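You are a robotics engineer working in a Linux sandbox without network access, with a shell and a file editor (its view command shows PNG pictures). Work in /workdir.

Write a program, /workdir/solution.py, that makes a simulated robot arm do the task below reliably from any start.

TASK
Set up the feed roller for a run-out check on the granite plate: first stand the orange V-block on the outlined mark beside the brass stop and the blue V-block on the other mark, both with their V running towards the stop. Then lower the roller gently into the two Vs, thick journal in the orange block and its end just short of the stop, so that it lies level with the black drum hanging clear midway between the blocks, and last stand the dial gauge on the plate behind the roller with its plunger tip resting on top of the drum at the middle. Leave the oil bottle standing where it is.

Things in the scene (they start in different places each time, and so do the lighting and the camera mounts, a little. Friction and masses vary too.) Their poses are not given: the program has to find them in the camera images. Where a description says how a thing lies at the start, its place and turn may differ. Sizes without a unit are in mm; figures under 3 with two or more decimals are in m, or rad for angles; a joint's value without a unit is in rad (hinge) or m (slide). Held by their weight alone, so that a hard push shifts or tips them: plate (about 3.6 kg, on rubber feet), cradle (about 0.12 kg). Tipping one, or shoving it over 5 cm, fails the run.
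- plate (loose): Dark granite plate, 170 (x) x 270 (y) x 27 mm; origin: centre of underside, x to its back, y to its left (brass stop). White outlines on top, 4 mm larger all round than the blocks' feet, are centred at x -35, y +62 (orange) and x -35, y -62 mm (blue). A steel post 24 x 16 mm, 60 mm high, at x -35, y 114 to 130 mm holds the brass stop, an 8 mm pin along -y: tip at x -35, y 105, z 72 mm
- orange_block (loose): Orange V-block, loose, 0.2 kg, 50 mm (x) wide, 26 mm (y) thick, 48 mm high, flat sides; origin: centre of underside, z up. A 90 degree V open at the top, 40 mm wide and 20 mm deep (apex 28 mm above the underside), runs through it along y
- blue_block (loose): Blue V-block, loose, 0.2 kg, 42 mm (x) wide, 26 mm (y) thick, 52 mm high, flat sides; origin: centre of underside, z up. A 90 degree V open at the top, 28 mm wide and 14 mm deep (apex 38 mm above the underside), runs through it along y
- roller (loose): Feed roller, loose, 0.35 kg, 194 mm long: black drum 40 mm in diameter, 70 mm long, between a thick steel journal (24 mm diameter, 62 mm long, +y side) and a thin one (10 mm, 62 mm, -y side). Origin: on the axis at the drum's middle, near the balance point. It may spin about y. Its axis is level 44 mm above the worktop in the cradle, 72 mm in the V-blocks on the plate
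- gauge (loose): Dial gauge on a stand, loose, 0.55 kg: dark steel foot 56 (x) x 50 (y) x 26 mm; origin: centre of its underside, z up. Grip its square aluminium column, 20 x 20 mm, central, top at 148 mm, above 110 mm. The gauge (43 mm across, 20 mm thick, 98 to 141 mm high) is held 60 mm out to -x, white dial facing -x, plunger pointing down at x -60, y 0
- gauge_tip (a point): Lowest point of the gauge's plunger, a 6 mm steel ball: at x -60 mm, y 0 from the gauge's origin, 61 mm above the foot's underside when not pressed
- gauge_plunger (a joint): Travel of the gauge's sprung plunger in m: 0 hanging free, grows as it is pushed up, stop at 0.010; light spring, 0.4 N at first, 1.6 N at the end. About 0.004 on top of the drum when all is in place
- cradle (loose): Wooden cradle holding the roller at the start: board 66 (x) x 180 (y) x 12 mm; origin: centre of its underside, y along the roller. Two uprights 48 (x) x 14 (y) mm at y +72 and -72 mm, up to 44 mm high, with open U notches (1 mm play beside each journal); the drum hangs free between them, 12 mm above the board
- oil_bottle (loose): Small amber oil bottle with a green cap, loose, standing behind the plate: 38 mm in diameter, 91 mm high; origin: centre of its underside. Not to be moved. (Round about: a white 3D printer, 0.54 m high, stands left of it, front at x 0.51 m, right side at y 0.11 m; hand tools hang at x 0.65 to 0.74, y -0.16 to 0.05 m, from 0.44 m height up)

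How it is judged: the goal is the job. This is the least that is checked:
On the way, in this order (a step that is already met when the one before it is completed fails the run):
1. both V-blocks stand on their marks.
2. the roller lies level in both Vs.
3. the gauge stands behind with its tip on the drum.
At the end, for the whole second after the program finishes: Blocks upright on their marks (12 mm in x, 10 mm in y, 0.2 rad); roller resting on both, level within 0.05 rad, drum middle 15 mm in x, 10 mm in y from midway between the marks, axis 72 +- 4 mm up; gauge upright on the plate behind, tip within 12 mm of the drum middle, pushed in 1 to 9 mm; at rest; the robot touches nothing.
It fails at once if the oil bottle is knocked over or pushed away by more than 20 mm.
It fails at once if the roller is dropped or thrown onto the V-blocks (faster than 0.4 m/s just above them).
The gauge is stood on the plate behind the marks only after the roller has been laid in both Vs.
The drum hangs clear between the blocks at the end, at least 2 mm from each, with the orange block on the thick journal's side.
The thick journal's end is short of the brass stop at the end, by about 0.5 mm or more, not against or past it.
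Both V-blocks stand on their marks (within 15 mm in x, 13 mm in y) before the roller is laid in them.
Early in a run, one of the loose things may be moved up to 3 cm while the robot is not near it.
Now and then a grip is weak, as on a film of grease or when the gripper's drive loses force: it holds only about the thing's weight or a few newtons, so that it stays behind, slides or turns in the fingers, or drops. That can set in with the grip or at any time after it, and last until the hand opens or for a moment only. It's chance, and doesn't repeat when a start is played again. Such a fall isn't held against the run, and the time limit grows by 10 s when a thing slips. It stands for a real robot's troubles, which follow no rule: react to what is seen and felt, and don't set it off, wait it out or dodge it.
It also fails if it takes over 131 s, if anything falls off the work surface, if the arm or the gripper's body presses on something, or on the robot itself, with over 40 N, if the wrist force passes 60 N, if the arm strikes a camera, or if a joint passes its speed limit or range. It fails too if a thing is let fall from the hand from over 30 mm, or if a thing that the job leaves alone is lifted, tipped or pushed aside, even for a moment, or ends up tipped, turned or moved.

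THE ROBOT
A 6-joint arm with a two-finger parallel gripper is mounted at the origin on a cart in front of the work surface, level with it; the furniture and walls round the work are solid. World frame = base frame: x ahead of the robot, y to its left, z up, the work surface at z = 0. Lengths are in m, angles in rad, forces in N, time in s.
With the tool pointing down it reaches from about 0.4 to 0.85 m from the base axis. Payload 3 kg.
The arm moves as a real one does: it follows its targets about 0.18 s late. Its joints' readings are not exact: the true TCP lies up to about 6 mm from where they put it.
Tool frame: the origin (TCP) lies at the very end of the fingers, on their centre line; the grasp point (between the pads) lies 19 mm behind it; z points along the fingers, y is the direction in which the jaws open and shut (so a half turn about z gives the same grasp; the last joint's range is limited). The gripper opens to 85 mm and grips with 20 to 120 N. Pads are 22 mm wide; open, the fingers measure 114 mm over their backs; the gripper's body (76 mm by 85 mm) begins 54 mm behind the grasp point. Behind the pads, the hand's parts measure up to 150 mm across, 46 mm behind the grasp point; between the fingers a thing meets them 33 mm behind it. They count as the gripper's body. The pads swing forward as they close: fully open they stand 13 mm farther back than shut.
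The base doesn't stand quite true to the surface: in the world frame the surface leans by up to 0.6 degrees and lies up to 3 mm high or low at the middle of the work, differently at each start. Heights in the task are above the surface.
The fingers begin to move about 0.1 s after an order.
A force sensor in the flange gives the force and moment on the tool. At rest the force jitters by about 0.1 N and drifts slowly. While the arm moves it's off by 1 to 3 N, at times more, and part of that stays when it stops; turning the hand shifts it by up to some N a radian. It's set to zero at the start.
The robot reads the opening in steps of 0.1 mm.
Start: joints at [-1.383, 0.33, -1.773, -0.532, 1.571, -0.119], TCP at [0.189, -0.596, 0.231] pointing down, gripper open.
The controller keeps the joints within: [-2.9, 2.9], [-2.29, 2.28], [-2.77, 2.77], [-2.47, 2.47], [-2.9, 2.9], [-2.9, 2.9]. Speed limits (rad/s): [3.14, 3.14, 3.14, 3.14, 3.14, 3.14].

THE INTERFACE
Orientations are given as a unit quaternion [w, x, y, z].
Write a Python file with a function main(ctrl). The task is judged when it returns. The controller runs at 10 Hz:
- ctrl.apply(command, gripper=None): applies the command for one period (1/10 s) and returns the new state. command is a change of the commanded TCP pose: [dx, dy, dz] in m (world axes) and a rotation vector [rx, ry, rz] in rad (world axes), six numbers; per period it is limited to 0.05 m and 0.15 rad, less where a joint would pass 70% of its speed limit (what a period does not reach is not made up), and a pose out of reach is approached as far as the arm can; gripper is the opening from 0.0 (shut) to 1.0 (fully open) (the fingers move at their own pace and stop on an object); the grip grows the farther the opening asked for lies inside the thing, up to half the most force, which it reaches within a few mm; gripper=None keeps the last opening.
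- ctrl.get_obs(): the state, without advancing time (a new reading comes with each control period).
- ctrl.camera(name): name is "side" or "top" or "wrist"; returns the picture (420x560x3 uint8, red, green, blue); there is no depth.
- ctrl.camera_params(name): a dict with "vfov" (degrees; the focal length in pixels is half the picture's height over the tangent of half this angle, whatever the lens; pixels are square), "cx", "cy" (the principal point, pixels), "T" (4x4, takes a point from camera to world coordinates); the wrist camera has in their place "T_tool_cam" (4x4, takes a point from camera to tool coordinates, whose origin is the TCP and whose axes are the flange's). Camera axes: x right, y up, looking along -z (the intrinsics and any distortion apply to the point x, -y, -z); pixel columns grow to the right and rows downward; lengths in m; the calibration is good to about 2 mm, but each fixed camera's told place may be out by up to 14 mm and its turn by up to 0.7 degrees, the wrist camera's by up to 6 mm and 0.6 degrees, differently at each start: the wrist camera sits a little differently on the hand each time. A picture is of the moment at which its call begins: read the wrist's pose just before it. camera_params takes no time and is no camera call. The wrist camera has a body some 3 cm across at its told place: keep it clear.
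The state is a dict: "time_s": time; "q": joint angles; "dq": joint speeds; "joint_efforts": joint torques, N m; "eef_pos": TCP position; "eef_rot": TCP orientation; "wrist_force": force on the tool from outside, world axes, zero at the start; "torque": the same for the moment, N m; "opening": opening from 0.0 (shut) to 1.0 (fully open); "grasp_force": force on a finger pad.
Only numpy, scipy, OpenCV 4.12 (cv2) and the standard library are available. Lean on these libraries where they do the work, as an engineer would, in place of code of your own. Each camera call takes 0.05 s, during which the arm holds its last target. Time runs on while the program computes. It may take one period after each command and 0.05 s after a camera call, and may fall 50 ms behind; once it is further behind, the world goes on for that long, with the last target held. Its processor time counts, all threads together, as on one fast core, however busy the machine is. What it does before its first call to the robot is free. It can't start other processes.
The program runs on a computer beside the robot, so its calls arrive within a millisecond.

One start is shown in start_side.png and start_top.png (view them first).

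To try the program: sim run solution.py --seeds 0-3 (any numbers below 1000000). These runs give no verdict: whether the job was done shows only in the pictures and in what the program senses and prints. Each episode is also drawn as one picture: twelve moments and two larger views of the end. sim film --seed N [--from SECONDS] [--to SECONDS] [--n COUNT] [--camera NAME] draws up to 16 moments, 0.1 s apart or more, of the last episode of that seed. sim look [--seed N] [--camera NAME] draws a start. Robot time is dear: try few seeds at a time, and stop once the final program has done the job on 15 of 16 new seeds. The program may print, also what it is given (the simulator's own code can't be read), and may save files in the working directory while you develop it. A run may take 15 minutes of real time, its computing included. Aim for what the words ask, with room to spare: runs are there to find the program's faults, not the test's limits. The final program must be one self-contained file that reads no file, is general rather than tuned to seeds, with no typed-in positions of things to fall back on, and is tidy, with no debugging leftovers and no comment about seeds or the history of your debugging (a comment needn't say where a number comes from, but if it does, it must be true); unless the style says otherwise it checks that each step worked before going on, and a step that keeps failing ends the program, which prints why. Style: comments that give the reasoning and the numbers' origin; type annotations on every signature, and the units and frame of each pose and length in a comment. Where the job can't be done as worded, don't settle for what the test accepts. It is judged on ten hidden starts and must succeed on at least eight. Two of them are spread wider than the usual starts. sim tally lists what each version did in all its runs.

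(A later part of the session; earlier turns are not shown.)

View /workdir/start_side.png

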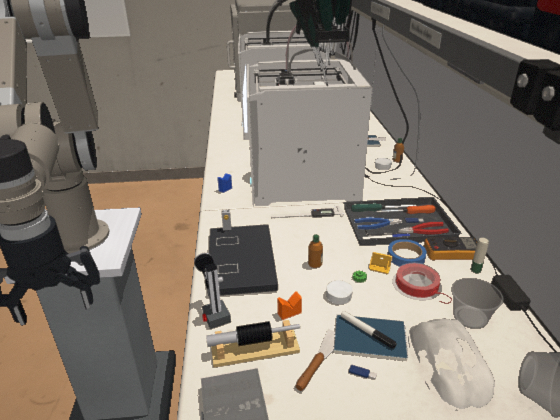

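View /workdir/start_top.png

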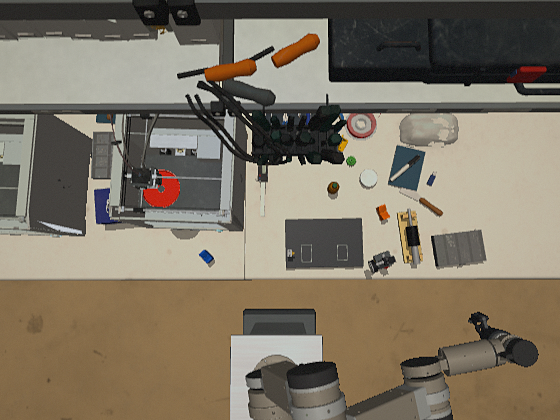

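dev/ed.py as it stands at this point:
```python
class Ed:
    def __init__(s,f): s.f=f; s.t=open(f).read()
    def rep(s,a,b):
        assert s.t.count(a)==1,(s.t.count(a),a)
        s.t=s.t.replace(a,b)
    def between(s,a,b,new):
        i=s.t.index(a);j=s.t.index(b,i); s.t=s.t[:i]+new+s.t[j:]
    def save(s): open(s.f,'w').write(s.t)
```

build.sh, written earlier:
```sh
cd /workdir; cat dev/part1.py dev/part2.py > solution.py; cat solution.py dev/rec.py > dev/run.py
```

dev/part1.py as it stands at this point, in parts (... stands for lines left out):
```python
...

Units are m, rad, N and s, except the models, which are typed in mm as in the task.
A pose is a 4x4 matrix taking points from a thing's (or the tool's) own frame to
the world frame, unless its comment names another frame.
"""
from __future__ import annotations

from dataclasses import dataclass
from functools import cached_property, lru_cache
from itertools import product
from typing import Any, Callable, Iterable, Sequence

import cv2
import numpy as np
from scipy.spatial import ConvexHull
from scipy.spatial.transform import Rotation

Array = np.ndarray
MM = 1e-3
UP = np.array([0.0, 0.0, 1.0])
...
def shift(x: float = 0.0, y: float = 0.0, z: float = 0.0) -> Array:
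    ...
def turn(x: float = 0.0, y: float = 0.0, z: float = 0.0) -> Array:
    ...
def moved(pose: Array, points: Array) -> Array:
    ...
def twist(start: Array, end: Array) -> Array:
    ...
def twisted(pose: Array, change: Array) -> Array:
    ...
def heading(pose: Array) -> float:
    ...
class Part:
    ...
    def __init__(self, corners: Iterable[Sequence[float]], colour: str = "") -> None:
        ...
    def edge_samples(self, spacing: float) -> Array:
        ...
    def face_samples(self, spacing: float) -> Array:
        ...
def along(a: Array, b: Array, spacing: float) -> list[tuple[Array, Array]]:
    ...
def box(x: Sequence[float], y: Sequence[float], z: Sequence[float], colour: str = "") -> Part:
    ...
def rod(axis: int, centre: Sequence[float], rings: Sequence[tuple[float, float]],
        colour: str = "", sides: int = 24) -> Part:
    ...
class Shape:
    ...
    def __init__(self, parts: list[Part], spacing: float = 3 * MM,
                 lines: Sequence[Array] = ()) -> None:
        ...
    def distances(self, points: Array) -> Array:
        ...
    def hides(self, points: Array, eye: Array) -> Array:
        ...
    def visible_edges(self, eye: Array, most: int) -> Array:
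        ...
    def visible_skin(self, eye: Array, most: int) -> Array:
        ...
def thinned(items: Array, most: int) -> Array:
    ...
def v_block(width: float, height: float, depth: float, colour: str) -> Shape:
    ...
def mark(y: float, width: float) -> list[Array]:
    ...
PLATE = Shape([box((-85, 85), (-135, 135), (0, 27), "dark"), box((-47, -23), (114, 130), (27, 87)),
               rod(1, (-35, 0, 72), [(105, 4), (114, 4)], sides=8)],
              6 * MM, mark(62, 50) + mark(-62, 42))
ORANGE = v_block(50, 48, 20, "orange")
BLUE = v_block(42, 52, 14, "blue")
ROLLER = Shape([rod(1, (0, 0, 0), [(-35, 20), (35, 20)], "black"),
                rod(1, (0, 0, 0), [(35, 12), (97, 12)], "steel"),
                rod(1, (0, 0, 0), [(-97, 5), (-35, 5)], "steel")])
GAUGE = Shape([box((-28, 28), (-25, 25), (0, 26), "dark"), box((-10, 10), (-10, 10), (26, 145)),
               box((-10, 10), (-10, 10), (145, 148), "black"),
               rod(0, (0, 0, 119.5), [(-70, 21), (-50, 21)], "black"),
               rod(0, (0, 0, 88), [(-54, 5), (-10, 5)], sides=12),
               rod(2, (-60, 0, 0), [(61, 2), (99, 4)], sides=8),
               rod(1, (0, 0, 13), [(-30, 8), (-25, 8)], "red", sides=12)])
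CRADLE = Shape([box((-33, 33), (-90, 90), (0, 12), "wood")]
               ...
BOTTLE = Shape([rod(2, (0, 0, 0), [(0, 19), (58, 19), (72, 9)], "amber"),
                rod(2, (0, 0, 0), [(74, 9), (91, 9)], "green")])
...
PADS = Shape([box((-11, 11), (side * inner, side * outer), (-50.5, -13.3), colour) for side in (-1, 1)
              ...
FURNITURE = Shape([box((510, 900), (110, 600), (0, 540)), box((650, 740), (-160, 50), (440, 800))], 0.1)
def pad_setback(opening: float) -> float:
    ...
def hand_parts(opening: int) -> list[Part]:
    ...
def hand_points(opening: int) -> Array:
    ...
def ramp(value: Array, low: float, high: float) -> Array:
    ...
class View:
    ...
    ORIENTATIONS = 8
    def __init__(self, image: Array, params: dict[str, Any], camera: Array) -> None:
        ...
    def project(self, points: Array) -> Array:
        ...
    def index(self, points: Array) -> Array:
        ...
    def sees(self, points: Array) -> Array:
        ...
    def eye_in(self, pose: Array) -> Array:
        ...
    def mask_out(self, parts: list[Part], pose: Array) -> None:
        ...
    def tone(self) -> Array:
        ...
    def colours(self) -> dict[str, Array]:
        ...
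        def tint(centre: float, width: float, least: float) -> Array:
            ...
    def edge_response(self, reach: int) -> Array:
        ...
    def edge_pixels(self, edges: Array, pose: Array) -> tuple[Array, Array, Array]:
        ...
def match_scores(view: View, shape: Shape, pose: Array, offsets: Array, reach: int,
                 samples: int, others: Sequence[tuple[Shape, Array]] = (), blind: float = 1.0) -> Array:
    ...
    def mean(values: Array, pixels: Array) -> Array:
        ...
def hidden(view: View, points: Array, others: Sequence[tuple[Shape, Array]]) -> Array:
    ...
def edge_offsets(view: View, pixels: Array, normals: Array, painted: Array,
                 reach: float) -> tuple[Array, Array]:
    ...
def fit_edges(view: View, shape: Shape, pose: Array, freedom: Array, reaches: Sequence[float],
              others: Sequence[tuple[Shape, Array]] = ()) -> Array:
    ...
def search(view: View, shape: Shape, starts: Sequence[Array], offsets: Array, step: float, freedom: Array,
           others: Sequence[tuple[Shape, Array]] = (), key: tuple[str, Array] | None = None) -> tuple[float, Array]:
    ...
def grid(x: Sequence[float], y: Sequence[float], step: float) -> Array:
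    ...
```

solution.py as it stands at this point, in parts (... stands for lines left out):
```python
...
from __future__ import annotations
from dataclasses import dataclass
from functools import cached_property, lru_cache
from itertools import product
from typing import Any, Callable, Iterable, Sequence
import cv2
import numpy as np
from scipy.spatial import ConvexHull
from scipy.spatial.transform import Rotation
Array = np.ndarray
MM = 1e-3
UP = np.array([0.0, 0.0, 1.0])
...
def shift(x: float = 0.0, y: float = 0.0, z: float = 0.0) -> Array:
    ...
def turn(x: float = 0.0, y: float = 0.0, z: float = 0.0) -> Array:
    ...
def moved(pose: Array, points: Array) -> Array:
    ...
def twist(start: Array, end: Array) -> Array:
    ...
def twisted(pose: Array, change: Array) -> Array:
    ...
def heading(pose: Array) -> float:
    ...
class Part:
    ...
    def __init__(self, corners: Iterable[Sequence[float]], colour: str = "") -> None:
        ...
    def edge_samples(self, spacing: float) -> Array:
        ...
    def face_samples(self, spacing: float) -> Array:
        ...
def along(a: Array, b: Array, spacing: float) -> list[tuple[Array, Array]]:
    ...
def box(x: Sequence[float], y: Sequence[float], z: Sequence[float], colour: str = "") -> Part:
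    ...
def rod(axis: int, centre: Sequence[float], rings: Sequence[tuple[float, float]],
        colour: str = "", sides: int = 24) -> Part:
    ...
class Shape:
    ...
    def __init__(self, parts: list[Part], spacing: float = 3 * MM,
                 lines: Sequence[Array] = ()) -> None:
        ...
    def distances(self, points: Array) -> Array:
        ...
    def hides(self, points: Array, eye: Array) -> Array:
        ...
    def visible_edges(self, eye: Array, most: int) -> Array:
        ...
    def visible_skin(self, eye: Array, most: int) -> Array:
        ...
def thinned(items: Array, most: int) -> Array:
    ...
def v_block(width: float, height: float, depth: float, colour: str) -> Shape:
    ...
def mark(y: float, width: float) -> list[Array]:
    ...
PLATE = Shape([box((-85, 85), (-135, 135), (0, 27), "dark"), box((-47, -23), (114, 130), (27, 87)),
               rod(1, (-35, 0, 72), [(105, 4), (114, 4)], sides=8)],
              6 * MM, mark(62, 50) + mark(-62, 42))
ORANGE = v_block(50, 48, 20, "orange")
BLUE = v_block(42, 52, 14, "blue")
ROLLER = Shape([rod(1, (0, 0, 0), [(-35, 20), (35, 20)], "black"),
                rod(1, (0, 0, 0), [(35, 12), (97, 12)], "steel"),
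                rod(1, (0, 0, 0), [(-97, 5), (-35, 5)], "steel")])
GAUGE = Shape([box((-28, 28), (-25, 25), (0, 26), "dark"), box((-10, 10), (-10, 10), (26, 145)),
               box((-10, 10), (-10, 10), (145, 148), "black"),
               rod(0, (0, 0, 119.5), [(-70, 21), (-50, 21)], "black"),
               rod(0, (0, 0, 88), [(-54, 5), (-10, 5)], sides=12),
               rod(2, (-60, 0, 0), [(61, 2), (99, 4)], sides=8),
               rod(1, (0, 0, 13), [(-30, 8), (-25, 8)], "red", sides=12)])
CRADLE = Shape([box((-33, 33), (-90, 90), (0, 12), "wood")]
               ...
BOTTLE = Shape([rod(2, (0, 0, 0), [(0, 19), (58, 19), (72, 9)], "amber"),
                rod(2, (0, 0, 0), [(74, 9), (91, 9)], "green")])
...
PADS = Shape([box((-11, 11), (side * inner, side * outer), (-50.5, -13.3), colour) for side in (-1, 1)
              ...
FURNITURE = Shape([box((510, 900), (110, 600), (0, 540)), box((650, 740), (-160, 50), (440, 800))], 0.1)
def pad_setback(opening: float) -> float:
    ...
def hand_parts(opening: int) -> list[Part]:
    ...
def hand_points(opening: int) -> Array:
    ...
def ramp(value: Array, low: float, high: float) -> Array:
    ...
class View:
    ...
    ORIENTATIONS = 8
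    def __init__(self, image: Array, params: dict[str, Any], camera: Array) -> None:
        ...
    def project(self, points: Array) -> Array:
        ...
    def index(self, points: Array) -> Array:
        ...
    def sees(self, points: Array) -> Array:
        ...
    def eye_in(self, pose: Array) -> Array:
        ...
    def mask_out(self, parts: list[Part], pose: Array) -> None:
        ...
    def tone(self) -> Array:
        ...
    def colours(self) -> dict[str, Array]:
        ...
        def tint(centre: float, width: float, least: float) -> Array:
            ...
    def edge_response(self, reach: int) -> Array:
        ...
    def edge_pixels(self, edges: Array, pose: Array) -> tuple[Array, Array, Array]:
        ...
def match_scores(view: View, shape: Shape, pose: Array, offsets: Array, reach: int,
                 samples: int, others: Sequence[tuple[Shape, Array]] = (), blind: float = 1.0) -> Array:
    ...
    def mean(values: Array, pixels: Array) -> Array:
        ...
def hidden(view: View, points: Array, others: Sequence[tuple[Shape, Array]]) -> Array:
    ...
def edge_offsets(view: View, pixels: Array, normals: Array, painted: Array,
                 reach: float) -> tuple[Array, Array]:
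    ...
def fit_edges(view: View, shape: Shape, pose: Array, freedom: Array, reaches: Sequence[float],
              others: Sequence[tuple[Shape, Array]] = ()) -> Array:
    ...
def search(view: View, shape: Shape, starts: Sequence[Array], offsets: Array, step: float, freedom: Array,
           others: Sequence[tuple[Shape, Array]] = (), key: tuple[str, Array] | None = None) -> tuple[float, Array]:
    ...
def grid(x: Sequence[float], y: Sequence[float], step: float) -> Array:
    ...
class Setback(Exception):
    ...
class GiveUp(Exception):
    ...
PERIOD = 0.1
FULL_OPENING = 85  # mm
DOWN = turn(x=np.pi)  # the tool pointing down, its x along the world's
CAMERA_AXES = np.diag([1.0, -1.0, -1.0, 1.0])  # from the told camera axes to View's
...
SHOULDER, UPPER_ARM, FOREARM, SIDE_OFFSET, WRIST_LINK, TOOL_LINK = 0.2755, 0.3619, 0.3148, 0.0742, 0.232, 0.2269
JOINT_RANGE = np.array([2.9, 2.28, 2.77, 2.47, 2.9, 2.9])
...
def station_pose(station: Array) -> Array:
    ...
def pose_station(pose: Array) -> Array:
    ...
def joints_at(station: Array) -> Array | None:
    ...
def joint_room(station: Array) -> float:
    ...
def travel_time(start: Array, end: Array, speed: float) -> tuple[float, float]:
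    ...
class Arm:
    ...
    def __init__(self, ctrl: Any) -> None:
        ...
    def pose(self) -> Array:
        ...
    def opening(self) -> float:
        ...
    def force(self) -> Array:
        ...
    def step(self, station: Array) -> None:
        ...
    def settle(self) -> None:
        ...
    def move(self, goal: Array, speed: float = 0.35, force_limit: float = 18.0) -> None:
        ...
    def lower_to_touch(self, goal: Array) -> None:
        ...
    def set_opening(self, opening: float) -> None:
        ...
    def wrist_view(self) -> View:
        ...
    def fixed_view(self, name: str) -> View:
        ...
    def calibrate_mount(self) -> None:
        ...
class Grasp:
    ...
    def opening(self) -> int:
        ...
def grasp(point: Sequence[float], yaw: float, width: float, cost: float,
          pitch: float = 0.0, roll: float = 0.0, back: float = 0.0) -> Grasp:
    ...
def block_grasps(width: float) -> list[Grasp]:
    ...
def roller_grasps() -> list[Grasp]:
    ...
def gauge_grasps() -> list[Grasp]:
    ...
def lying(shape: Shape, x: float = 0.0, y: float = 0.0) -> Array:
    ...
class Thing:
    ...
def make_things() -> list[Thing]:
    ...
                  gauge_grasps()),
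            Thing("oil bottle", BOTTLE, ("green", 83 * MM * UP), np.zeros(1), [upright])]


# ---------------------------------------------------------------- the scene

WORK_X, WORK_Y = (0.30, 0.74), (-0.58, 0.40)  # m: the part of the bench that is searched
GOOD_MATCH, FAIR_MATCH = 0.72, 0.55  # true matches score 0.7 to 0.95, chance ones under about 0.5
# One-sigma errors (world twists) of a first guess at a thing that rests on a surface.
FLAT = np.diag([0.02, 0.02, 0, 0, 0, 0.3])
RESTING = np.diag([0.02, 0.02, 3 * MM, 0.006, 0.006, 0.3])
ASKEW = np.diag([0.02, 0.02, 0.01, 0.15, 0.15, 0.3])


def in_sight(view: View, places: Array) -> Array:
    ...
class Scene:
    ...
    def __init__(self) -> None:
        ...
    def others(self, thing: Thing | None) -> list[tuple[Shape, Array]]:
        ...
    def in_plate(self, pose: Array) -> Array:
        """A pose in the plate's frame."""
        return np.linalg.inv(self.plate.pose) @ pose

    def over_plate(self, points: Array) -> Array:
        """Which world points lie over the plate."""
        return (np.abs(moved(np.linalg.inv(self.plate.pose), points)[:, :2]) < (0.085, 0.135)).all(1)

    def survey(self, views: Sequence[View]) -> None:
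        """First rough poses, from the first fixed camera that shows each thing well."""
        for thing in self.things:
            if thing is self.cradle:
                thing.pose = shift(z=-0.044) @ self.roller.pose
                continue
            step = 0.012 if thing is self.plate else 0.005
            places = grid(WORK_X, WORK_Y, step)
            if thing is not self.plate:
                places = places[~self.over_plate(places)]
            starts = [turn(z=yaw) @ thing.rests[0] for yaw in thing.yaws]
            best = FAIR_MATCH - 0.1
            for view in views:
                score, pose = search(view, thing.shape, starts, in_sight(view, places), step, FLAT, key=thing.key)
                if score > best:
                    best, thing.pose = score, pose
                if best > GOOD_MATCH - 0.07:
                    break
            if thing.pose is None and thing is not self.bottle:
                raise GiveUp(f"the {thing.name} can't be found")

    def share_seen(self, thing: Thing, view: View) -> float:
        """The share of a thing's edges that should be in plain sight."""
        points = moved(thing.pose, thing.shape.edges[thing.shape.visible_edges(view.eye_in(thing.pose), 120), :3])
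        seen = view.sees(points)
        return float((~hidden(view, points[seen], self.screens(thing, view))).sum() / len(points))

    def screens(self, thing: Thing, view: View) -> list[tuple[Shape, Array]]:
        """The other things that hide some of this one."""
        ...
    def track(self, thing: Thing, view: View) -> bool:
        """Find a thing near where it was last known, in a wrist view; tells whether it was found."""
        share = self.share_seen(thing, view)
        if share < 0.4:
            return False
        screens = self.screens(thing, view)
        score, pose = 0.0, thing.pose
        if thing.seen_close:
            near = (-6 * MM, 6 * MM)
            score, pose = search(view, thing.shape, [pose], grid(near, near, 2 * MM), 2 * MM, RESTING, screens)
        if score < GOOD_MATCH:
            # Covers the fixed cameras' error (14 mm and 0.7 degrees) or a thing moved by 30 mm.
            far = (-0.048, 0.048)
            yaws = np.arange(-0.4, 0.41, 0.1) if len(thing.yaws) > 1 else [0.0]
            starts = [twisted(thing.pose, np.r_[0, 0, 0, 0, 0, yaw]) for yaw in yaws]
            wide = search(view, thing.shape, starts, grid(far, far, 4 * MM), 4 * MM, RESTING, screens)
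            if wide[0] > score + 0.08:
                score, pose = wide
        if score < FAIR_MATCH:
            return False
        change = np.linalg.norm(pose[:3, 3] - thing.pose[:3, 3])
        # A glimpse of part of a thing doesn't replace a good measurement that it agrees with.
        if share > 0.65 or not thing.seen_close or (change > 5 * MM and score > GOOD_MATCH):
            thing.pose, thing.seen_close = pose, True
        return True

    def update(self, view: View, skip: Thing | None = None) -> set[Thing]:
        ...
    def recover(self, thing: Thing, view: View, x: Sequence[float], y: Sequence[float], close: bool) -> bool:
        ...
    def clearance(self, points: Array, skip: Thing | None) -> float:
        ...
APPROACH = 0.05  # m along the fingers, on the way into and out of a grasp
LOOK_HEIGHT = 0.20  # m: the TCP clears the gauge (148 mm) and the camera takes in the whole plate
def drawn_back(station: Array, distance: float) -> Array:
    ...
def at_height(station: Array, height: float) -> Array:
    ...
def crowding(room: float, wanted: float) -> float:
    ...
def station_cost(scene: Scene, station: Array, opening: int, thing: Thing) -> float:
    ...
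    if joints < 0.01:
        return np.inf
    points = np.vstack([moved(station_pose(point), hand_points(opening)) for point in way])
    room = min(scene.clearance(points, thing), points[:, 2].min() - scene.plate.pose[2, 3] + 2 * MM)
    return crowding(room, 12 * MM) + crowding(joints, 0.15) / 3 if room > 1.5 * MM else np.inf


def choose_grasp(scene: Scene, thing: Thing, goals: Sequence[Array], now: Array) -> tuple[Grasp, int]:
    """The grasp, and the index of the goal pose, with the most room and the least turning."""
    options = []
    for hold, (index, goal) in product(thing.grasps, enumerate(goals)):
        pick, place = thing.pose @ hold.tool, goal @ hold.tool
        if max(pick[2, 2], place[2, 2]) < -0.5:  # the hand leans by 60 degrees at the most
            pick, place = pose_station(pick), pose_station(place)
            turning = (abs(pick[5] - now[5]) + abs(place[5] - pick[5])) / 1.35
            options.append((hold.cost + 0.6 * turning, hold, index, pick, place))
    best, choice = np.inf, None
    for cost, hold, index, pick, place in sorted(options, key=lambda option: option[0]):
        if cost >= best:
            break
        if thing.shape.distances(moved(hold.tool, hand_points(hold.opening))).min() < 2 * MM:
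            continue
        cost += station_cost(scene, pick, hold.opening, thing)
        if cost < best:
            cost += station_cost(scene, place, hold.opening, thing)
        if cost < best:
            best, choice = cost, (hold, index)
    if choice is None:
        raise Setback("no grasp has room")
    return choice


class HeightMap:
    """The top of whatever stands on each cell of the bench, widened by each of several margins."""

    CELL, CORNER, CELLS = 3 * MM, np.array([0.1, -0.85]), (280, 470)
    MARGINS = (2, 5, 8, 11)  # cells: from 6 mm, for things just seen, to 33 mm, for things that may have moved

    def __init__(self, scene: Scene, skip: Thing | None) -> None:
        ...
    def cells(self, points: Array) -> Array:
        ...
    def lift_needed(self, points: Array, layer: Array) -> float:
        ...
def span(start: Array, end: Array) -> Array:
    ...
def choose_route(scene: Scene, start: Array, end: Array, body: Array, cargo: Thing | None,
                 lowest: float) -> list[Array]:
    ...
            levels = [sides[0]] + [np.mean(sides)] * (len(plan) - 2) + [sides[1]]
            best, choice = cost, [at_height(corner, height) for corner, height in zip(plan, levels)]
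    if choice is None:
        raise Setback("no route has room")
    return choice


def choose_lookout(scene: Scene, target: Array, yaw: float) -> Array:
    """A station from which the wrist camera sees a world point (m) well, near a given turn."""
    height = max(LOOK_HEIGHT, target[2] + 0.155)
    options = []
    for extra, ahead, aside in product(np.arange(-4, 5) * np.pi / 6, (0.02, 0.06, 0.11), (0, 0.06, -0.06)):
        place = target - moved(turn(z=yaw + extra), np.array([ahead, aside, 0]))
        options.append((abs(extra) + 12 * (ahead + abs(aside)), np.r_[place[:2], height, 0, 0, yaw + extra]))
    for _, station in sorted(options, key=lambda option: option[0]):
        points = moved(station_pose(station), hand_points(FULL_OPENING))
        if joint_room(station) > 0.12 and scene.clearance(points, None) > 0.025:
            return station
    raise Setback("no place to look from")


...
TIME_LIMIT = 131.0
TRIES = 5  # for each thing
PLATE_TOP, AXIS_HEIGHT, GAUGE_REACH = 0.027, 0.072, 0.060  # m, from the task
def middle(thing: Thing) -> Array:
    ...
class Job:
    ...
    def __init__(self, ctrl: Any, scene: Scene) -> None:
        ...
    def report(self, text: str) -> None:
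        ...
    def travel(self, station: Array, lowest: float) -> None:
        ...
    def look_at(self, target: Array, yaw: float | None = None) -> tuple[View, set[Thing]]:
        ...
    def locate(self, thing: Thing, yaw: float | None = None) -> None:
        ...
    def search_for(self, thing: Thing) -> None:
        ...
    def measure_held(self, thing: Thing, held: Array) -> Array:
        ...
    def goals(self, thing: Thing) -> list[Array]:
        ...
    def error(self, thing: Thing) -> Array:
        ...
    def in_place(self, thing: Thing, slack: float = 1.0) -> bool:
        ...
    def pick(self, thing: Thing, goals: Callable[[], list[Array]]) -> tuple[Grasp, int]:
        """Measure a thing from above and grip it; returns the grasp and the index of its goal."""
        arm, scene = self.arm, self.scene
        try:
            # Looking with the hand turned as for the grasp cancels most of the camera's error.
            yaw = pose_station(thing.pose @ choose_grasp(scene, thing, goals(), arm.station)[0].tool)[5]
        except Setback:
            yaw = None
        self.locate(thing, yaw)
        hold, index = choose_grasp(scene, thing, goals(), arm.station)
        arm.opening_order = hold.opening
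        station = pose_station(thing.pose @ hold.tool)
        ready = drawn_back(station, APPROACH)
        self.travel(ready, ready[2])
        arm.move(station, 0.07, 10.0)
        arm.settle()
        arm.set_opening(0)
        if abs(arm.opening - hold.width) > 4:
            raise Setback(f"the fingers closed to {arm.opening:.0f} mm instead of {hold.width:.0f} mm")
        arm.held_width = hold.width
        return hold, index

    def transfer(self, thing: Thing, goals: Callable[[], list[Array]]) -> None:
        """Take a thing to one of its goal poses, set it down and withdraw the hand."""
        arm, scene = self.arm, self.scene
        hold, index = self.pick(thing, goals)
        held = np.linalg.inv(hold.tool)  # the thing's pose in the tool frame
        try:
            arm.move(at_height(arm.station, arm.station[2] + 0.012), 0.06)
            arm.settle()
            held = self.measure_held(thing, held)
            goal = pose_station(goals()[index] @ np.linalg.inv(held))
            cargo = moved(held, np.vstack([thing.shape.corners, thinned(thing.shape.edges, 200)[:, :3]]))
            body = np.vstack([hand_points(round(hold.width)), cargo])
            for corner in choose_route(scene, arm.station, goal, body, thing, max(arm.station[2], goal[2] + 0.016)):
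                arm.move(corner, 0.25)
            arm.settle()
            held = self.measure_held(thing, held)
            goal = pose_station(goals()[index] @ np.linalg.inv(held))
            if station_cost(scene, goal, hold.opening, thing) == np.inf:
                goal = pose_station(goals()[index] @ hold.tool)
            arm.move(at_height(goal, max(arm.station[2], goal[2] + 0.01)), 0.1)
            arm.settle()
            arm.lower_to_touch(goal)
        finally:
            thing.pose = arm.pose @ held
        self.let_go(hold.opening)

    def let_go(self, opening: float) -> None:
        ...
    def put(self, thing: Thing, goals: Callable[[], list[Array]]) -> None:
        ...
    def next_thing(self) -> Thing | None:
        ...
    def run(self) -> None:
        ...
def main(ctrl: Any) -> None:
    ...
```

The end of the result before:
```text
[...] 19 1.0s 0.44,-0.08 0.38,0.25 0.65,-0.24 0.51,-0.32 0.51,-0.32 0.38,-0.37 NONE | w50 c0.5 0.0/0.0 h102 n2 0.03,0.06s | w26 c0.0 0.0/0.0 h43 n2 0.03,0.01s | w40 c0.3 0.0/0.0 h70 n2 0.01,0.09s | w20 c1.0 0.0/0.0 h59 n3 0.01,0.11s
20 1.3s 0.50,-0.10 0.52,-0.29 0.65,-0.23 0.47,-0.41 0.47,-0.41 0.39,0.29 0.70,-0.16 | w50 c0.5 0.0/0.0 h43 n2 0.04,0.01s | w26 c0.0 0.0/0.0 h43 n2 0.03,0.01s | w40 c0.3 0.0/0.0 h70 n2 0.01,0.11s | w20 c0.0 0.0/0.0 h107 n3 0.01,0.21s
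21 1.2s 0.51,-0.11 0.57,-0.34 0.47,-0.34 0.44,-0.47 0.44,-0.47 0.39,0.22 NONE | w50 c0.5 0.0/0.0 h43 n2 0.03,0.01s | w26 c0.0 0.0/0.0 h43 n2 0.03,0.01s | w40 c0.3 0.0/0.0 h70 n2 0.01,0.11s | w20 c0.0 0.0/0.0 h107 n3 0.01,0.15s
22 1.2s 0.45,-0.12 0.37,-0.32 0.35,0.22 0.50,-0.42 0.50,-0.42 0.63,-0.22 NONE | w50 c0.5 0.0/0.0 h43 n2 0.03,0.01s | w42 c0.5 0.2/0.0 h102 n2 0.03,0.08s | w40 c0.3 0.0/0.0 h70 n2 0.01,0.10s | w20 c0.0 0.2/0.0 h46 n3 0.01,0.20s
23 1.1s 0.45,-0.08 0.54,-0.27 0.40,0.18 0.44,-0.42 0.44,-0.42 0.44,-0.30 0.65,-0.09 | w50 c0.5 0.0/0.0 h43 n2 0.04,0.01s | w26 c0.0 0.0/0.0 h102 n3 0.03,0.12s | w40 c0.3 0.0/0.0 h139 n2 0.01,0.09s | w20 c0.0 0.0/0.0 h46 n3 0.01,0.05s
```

```bash
cd /workdir; python3 - <<'E'
import sys;sys.path.insert(0,'dev')
from ed import Ed
e=Ed('dev/part2.py')
e.between('    def survey(','    def share_seen','''    def survey(self, views: Sequence[View]) -> None:
        """First rough poses, from the two fixed cameras."""
        for thing in self.things:
            if thing is self.cradle:
                thing.pose = shift(z=-0.044) @ self.roller.pose
                continue
            step = 0.012 if thing is self.plate else 0.005
            places = grid(WORK_X, WORK_Y, step)
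            if thing is not self.plate:
                places = places[~self.over_plate(places)]
            starts = [turn(z=yaw) @ thing.rests[0] for yaw in thing.yaws]
            best = 1.5 * FAIR_MATCH
            for view, witness in (views, views[::-1]):
                score, pose = search(view, thing.shape, starts, in_sight(view, places), step, FLAT, key=thing.key)
                # Clutter may resemble a thing from one side, but hardly from both.
                seconded = search(witness, thing.shape, [pose], grid(STRAY, STRAY, 5 * MM), 5 * MM, FLAT)[0]
                if score > FAIR_MATCH - 0.1 and 1.2 * score + 0.8 * seconded > best:
                    best, thing.pose = 1.2 * score + 0.8 * seconded, pose
                if best > 2 * GOOD_MATCH:
                    break
            if thing.pose is None and thing is not self.bottle:
                raise GiveUp(f"the {thing.name} can't be found")

''')
e.rep('''            # Covers the fixed cameras' error (14 mm and 0.7 degrees) or a thing moved by 30 mm.
            far = (-0.048, 0.048)
''','')
e.rep('grid(far, far, 4 * MM)','grid(STRAY, STRAY, 4 * MM)')
e.rep('''GOOD_MATCH, FAIR''','''STRAY = (-0.048, 0.048)  # m: covers a fixed camera's error (14 mm and 0.7 degrees) or a thing moved by 30 mm
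GOOD_MATCH, FAIR''')
e.between('def choose_grasp','class HeightMap','')
e.rep('def choose_lookout','''def carrying_route(scene: Scene, thing: Thing, held: Array, width: float, start: Array, end: Array) -> list[Array]:
    """Route between stations for a thing of a width (mm) whose pose in the tool frame is `held`."""
    cargo = moved(held, np.vstack([thinned(thing.shape.corners, 100), thinned(thing.shape.edges, 150)[:, :3]]))
    body = np.vstack([hand_points(round(width)), cargo])
    return choose_route(scene, start, end, body, thing, max(start[2], end[2] + 0.015))


def ranked_grasps(scene: Scene, thing: Thing, goals: Sequence[Array], now: Array) -> Iterator[tuple[Grasp, int]]:
    """Possible grasps, each with the index of a goal pose; most room and least turning first."""
    queue = []
    for hold, (index, goal) in product(thing.grasps, enumerate(goals)):
        pick, place = thing.pose @ hold.tool, goal @ hold.tool
        if max(pick[2, 2], place[2, 2]) < -0.5:  # the hand leans by 60 degrees at the most
            pick, place = pose_station(pick), pose_station(place)
            turning = (abs(pick[5] - now[5]) + abs(place[5] - pick[5])) / 1.35
            heappush(queue, (hold.cost + 0.6 * turning, len(queue), hold, index, [place, pick]))
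    while queue:  # the slow clearance checks are made only for whichever grasp leads
        cost, number, hold, index, unchecked = heappop(queue)
        if unchecked:
            cost += station_cost(scene, unchecked.pop(), hold.opening, thing)
            if cost < np.inf:
                heappush(queue, (cost, number, hold, index, unchecked))
        elif thing.shape.distances(moved(hold.tool, hand_points(hold.opening))).min() > 2 * MM:
            yield hold, index


def choose_grasp(scene: Scene, thing: Thing, goals: Sequence[Array], now: Array) -> tuple[Grasp, int]:
    """The best grasp, and the index of its goal pose, with which the thing can also be carried there."""
    for hold, index in islice(ranked_grasps(scene, thing, goals, now), 8):
        with suppress(Setback):
            carrying_route(scene, thing, np.linalg.inv(hold.tool), hold.width,
                           pose_station(thing.pose @ hold.tool), pose_station(goals[index] @ hold.tool))
            return hold, index
    raise Setback("no grasp has room")


def choose_lookout''')
e.between('''        try:
            # Looking''','        hold, index = choose_grasp','''        # Looking with the hand turned as for the grasp cancels most of the camera's error.
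        likely = next(ranked_grasps(scene, thing, goals(), arm.station), None)
        self.locate(thing, pose_station(thing.pose @ likely[0].tool)[5] if likely else None)
''')
e.between('            cargo = moved(held, np.vstack([thing.shape.corners','                arm.move(corner, 0.25)','''            for corner in carrying_route(scene, thing, held, hold.width, arm.station, goal):
''')
e.save()
e=Ed('dev/part1.py')
e.rep('from dataclasses','from contextlib import suppress\nfrom dataclasses')
e.rep('from itertools import product','from heapq import heappop, heappush\nfrom itertools import islice, product')
e.rep('Iterable, Sequence','Iterable, Iterator, Sequence')
e.save()
E
sh dev/build.sh; OMP_NUM_THREADS=1 python3 dev/t4.py | cut -c1-200; sim run dev/run.py --seeds 0-2
```

```text
0.00021301837846671168 886
0 1.2s 0.47,-0.09 0.39,-0.30 0.37,0.26 0.44,-0.42 0.44,-0.42 0.57,-0.30 0.65,-0.16 | w50 c0.5 0.0/0.0 h43 n2 0.07,0.01s | w26 c0.0 0.0/0.0 h90 n3 0.17,0.13s | w40 c0.3 0.0/0.0 h70 n2 0.11,0.10s | w20 
1 1.2s 0.46,-0.08 0.41,0.16 0.63,-0.25 0.51,-0.45 0.51,-0.45 0.47,-0.32 0.67,-0.19 | w50 c0.5 0.0/0.0 h102 n3 0.15,0.12s | w42 c0.5 0.0/0.0 h43 n2 0.05,0.01s | w40 c0.9 0.6/0.0 h139 n2 0.13,0.12s | w2
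2 2.3s 0.48,-0.08 0.42,-0.31 0.52,-0.29 0.49,-0.41 0.49,-0.41 0.40,0.09 0.64,-0.20 | w50 c0.5 0.0/0.0 h43 n2 0.05,0.01s | w26 c0.0 0.0/0.0 h43 n2 0.04,0.01s | w40 c0.3 0.0/0.0 h70 n2 0.12,0.12s | w20 
3 1.1s 0.48,-0.15 0.62,-0.30 0.55,-0.41 0.49,-0.47 0.49,-0.47 0.41,0.18 0.70,-0.23 | w50 c0.5 0.0/0.0 h43 n2 0.05,0.01s | w26 c0.0 0.0/0.0 h43 n2 0.04,0.01s | w40 c0.3 0.0/0.0 h70 n2 0.11,0.11s | w20 
4 1.4s 0.45,-0.16 0.39,0.16 0.59,-0.27 0.45,-0.48 0.45,-0.48 0.46,-0.37 0.66,-0.22 | w50 c0.5 0.0/0.0 h102 n2 0.10,0.06s | w26 c0.0 0.0/0.0 h43 n2 0.05,0.01s | w40 c0.3 0.0/0.0 h139 n2 0.11,0.11s | w2
5 1.2s 0.54,-0.09 0.38,0.25 0.39,-0.24 0.47,-0.37 0.47,-0.37 0.60,-0.28 0.70,-0.20 | w50 c0.5 0.0/0.0 h76 n3 0.20,0.17s | w26 c0.0 0.0/0.0 h43 n2 0.04,0.01s | w40 c0.3 0.0/0.0 h70 n3 0.12,0.12s | w20 
6 1.1s 0.49,-0.07 0.55,-0.37 0.62,-0.25 0.47,-0.46 0.47,-0.46 0.45,0.22 0.73,-0.22 | w50 c0.5 0.0/0.0 h43 n2 0.06,0.02s | w26 c0.0 0.0/0.0 h43 n2 0.05,0.01s | w40 c0.3 0.0/0.0 h70 n2 0.15,0.14s | w20 
7 1.1s 0.50,-0.10 0.60,-0.29 0.49,-0.29 0.50,-0.45 0.50,-0.45 0.40,0.31 0.67,-0.11 | w50 c0.5 0.0/0.0 h43 n2 0.05,0.01s | w26 c0.0 0.0/0.0 h43 n2 0.04,0.01s | w40 c0.3 0.0/0.0 h70 n2 0.12,0.12s | w20 
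8 1.2s 0.50,-0.12 0.38,-0.27 0.59,-0.39 0.48,-0.47 0.48,-0.47 0.43,0.25 0.66,-0.19 | w50 c0.5 0.0/0.0 h43 n2 0.05,0.01s | w26 c0.0 0.0/0.0 h43 n2 0.04,0.01s | w40 c0.3 0.0/0.0 h70 n2 0.12,0.12s | w20 
9 1.1s 0.44,-0.08 0.38,-0.38 0.54,-0.36 0.45,-0.49 0.45,-0.49 0.41,0.20 0.66,-0.21 | w50 c0.5 0.0/1.0 h43 n2 0.06,0.01s | w42 c0.5 0.0/0.0 h43 n2 0.05,0.01s | w40 c0.3 0.0/0.1 h70 n2 0.12,0.12s | w20 
10 1.2s 0.50,-0.06 0.44,-0.26 0.54,-0.28 0.44,-0.42 0.44,-0.42 0.37,0.25 0.66,-0.15 | w50 c0.5 0.0/0.0 h43 n2 0.05,0.01s | w26 c0.0 0.0/0.0 h43 n2 0.04,0.01s | w40 c0.3 0.0/0.0 h70 n2 0.13,0.12s | w20
11 1.4s 0.45,-0.10 0.52,-0.35 0.39,0.18 0.42,-0.46 0.42,-0.46 0.44,-0.30 0.59,-0.19 | w50 c0.5 0.0/0.0 h43 n3 0.09,0.06s | w26 c0.0 0.0/0.0 h102 n2 0.11,0.08s | w40 c0.3 0.0/0.0 h139 n2 0.12,0.11s | w
12 1.1s 0.51,-0.11 0.39,0.20 0.59,-0.33 0.46,-0.45 0.46,-0.45 0.47,-0.32 0.69,-0.17 | w50 c0.5 0.0/0.0 h43 n3 0.13,0.09s | w26 c0.0 0.0/0.0 h43 n3 0.05,0.02s | w40 c1.5 3.1/0.0 h139 n2 0.14,0.13s | w2
13 1.1s 0.48,-0.11 0.57,-0.36 0.40,0.15 0.49,-0.45 0.49,-0.45 0.48,-0.33 0.65,-0.22 | w50 c1.7 0.0/0.0 h84 n3 0.15,0.10s | w26 c0.0 0.0/0.0 h102 n2 0.14,0.12s | w40 c0.3 0.0/0.0 h139 n2 0.12,0.11s | w
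14 1.3s 0.47,-0.08 0.44,-0.33 0.53,-0.34 0.47,-0.47 0.47,-0.47 0.41,0.25 0.62,-0.12 | w50 c0.5 0.0/0.0 h43 n2 0.05,0.01s | w26 c0.0 0.0/0.0 h43 n2 0.04,0.01s | w40 c0.3 0.0/0.0 h70 n2 0.11,0.11s | w20
15 1.0s 0.48,-0.10 0.44,-0.30 0.44,0.23 0.50,-0.47 0.50,-0.47 0.63,-0.26 0.69,-0.21 | w50 c0.5 0.0/0.0 h43 n2 0.05,0.01s | no grasp has room | w40 c0.3 0.0/0.0 h70 n2 0.12,0.12s | w20 c0.0 0.0/0.0 h46
16 1.0s 0.53,-0.11 0.55,-0.39 0.66,-0.26 0.52,-0.31 0.52,-0.31 0.44,0.17 NONE | w50 c0.5 0.0/0.0 h79 n2 0.13,0.10s | w26 c0.0 0.0/0.0 h43 n2 0.04,0.01s | w40 c0.3 0.0/0.0 h70 n2 0.10,0.10s | w20 c2.0 
17 1.0s 0.50,-0.09 0.59,-0.38 0.38,0.20 0.50,-0.45 0.50,-0.45 0.45,-0.29 0.65,-0.18 | w50 c0.5 0.0/0.0 h47 n3 0.11,0.08s | w26 c0.0 0.0/0.0 h90 n3 0.11,0.08s | w40 c0.3 0.0/0.0 h70 n3 0.11,0.12s | w20
18 1.1s 0.48,-0.06 0.55,-0.40 0.41,0.24 0.47,-0.48 0.47,-0.48 0.45,-0.33 0.61,-0.20 | w50 c3.7 0.0/0.0 h106 n3 0.23,0.15s | w26 c0.0 0.0/0.0 h102 n3 0.21,0.19s | w40 c0.3 0.0/0.0 h139 n2 0.12,0.12s | 
19 1.0s 0.44,-0.08 0.38,0.25 0.65,-0.24 0.51,-0.32 0.51,-0.32 0.38,-0.37 NONE | w50 c0.5 0.0/0.0 h102 n2 0.09,0.06s | w26 c0.0 0.0/0.0 h43 n2 0.04,0.01s | w40 c0.3 0.0/0.0 h70 n2 0.09,0.09s | w20 c1.0
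20 2.2s 0.50,-0.10 0.52,-0.29 0.65,-0.23 0.47,-0.41 0.47,-0.41 0.39,0.29 0.70,-0.16 | w50 c0.5 0.0/0.0 h43 n2 0.04,0.01s | w26 c0.0 0.0/0.0 h43 n2 0.04,0.01s | w40 c0.3 0.0/0.0 h70 n2 0.11,0.11s | w20
21 2.9s 0.51,-0.11 0.57,-0.34 0.53,-0.40 0.44,-0.47 0.44,-0.47 0.39,0.22 NONE | w50 c0.5 0.0/0.0 h43 n2 0.04,0.01s | w42 c1.1 0.3/0.0 h43 n2 0.05,0.01s | w40 c0.3 0.0/0.0 h70 n2 0.12,0.12s | w20 c0.0 
22 1.3s 0.45,-0.12 0.43,-0.34 0.35,0.22 0.50,-0.42 0.50,-0.42 0.63,-0.22 NONE | no grasp has room | w42 c0.5 0.2/0.0 h102 n2 0.12,0.08s | w40 c0.3 0.0/0.0 h70 n2 0.10,0.10s | w20 c0.0 0.2/0.0 h46 n3 0
23 1.2s 0.45,-0.08 0.54,-0.27 0.40,0.18 0.44,-0.42 0.44,-0.42 0.44,-0.30 0.65,-0.09 | w50 c0.5 0.0/0.0 h43 n2 0.05,0.01s | w26 c0.0 0.0/0.0 h102 n3 0.15,0.12s | w40 c0.3 0.0/0.0 h139 n2 0.10,0.10s | w
seed 0: ran (65.52 s, 3.22 s of it while the program computed)
  peaks (forces smoothed over 0.04 s; joint_speed as a share of its limit): {'wrist_N': 30.43, 'joint_speed': 0.56}
  printed:
     19.8 s  orange block is off its goal by x -0.6, y -1.2, z -2.1 mm, lean 0.001, turn 0.009 rad
     36.0 s  blue block is off its goal by x 1.2, y -3.1, z -2.8 mm, lean 0.006, turn 0.009 rad
     49.6 s  roller is off its goal by x -0.4, y -0.5, z 0.1 mm, lean 0.001, turn 0.010 rad
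     64.1 s  gauge is off its goal by x 2.4, y -0.3, z -2.8 mm, lean 0.003, turn -0.004 rad
     64.1 s  done: blocks, roller and gauge are in place
    tag 472cd
seed 1: ran (65.52 s, 3.42 s of it while the program computed)
  peaks (forces smoothed over 0.04 s; joint_speed as a share of its limit): {'wrist_N': 29.69, 'joint_speed': 0.62}
  printed:
     22.0 s  orange block is off its goal by x -0.5, y -2.0, z 0.2 mm, lean 0.003, turn -0.001 rad
     35.3 s  blue block is off its goal by x -0.2, y -2.5, z 0.8 mm, lean 0.005, turn 0.025 rad
     51.2 s  roller is off its goal by x -0.1, y -1.7, z 0.2 mm, lean 0.001, turn 0.001 rad
     64.1 s  gauge is off its goal by x -0.4, y -1.1, z -5.9 mm, lean 0.002, turn 0.017 rad
     64.1 s  done: blocks, roller and gauge are in place
    tag 6d312
seed 2: ran (65.45 s, 3.3 s of it while the program computed)
  peaks (forces smoothed over 0.04 s; joint_speed as a share of its limit): {'wrist_N': 34.89, 'joint_speed': 0.56}
  printed:
     22.9 s  orange block is off its goal by x 1.2, y -2.7, z -1.5 mm, lean 0.005, turn 0.002 rad
     34.8 s  blue block is off its goal by x 0.8, y -1.8, z -2.8 mm, lean 0.004, turn 0.003 rad
     47.6 s  roller is off its goal by x -0.2, y -1.2, z 1.1 mm, lean 0.001, turn -0.000 rad
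     63.9 s  gauge is off its goal by x -0.5, y -0.7, z -5.9 mm, lean 0.005, turn 0.012 rad
     63.9 s  done: blocks, roller and gauge are in place
    tag 311f8
seed 0 drawn, picture: /workdir/pics/film_7_0.png
seed 1 drawn, picture: /workdir/pics/film_7_1.png
seed 2 drawn, picture: /workdir/pics/film_7_2.png
3 run
```

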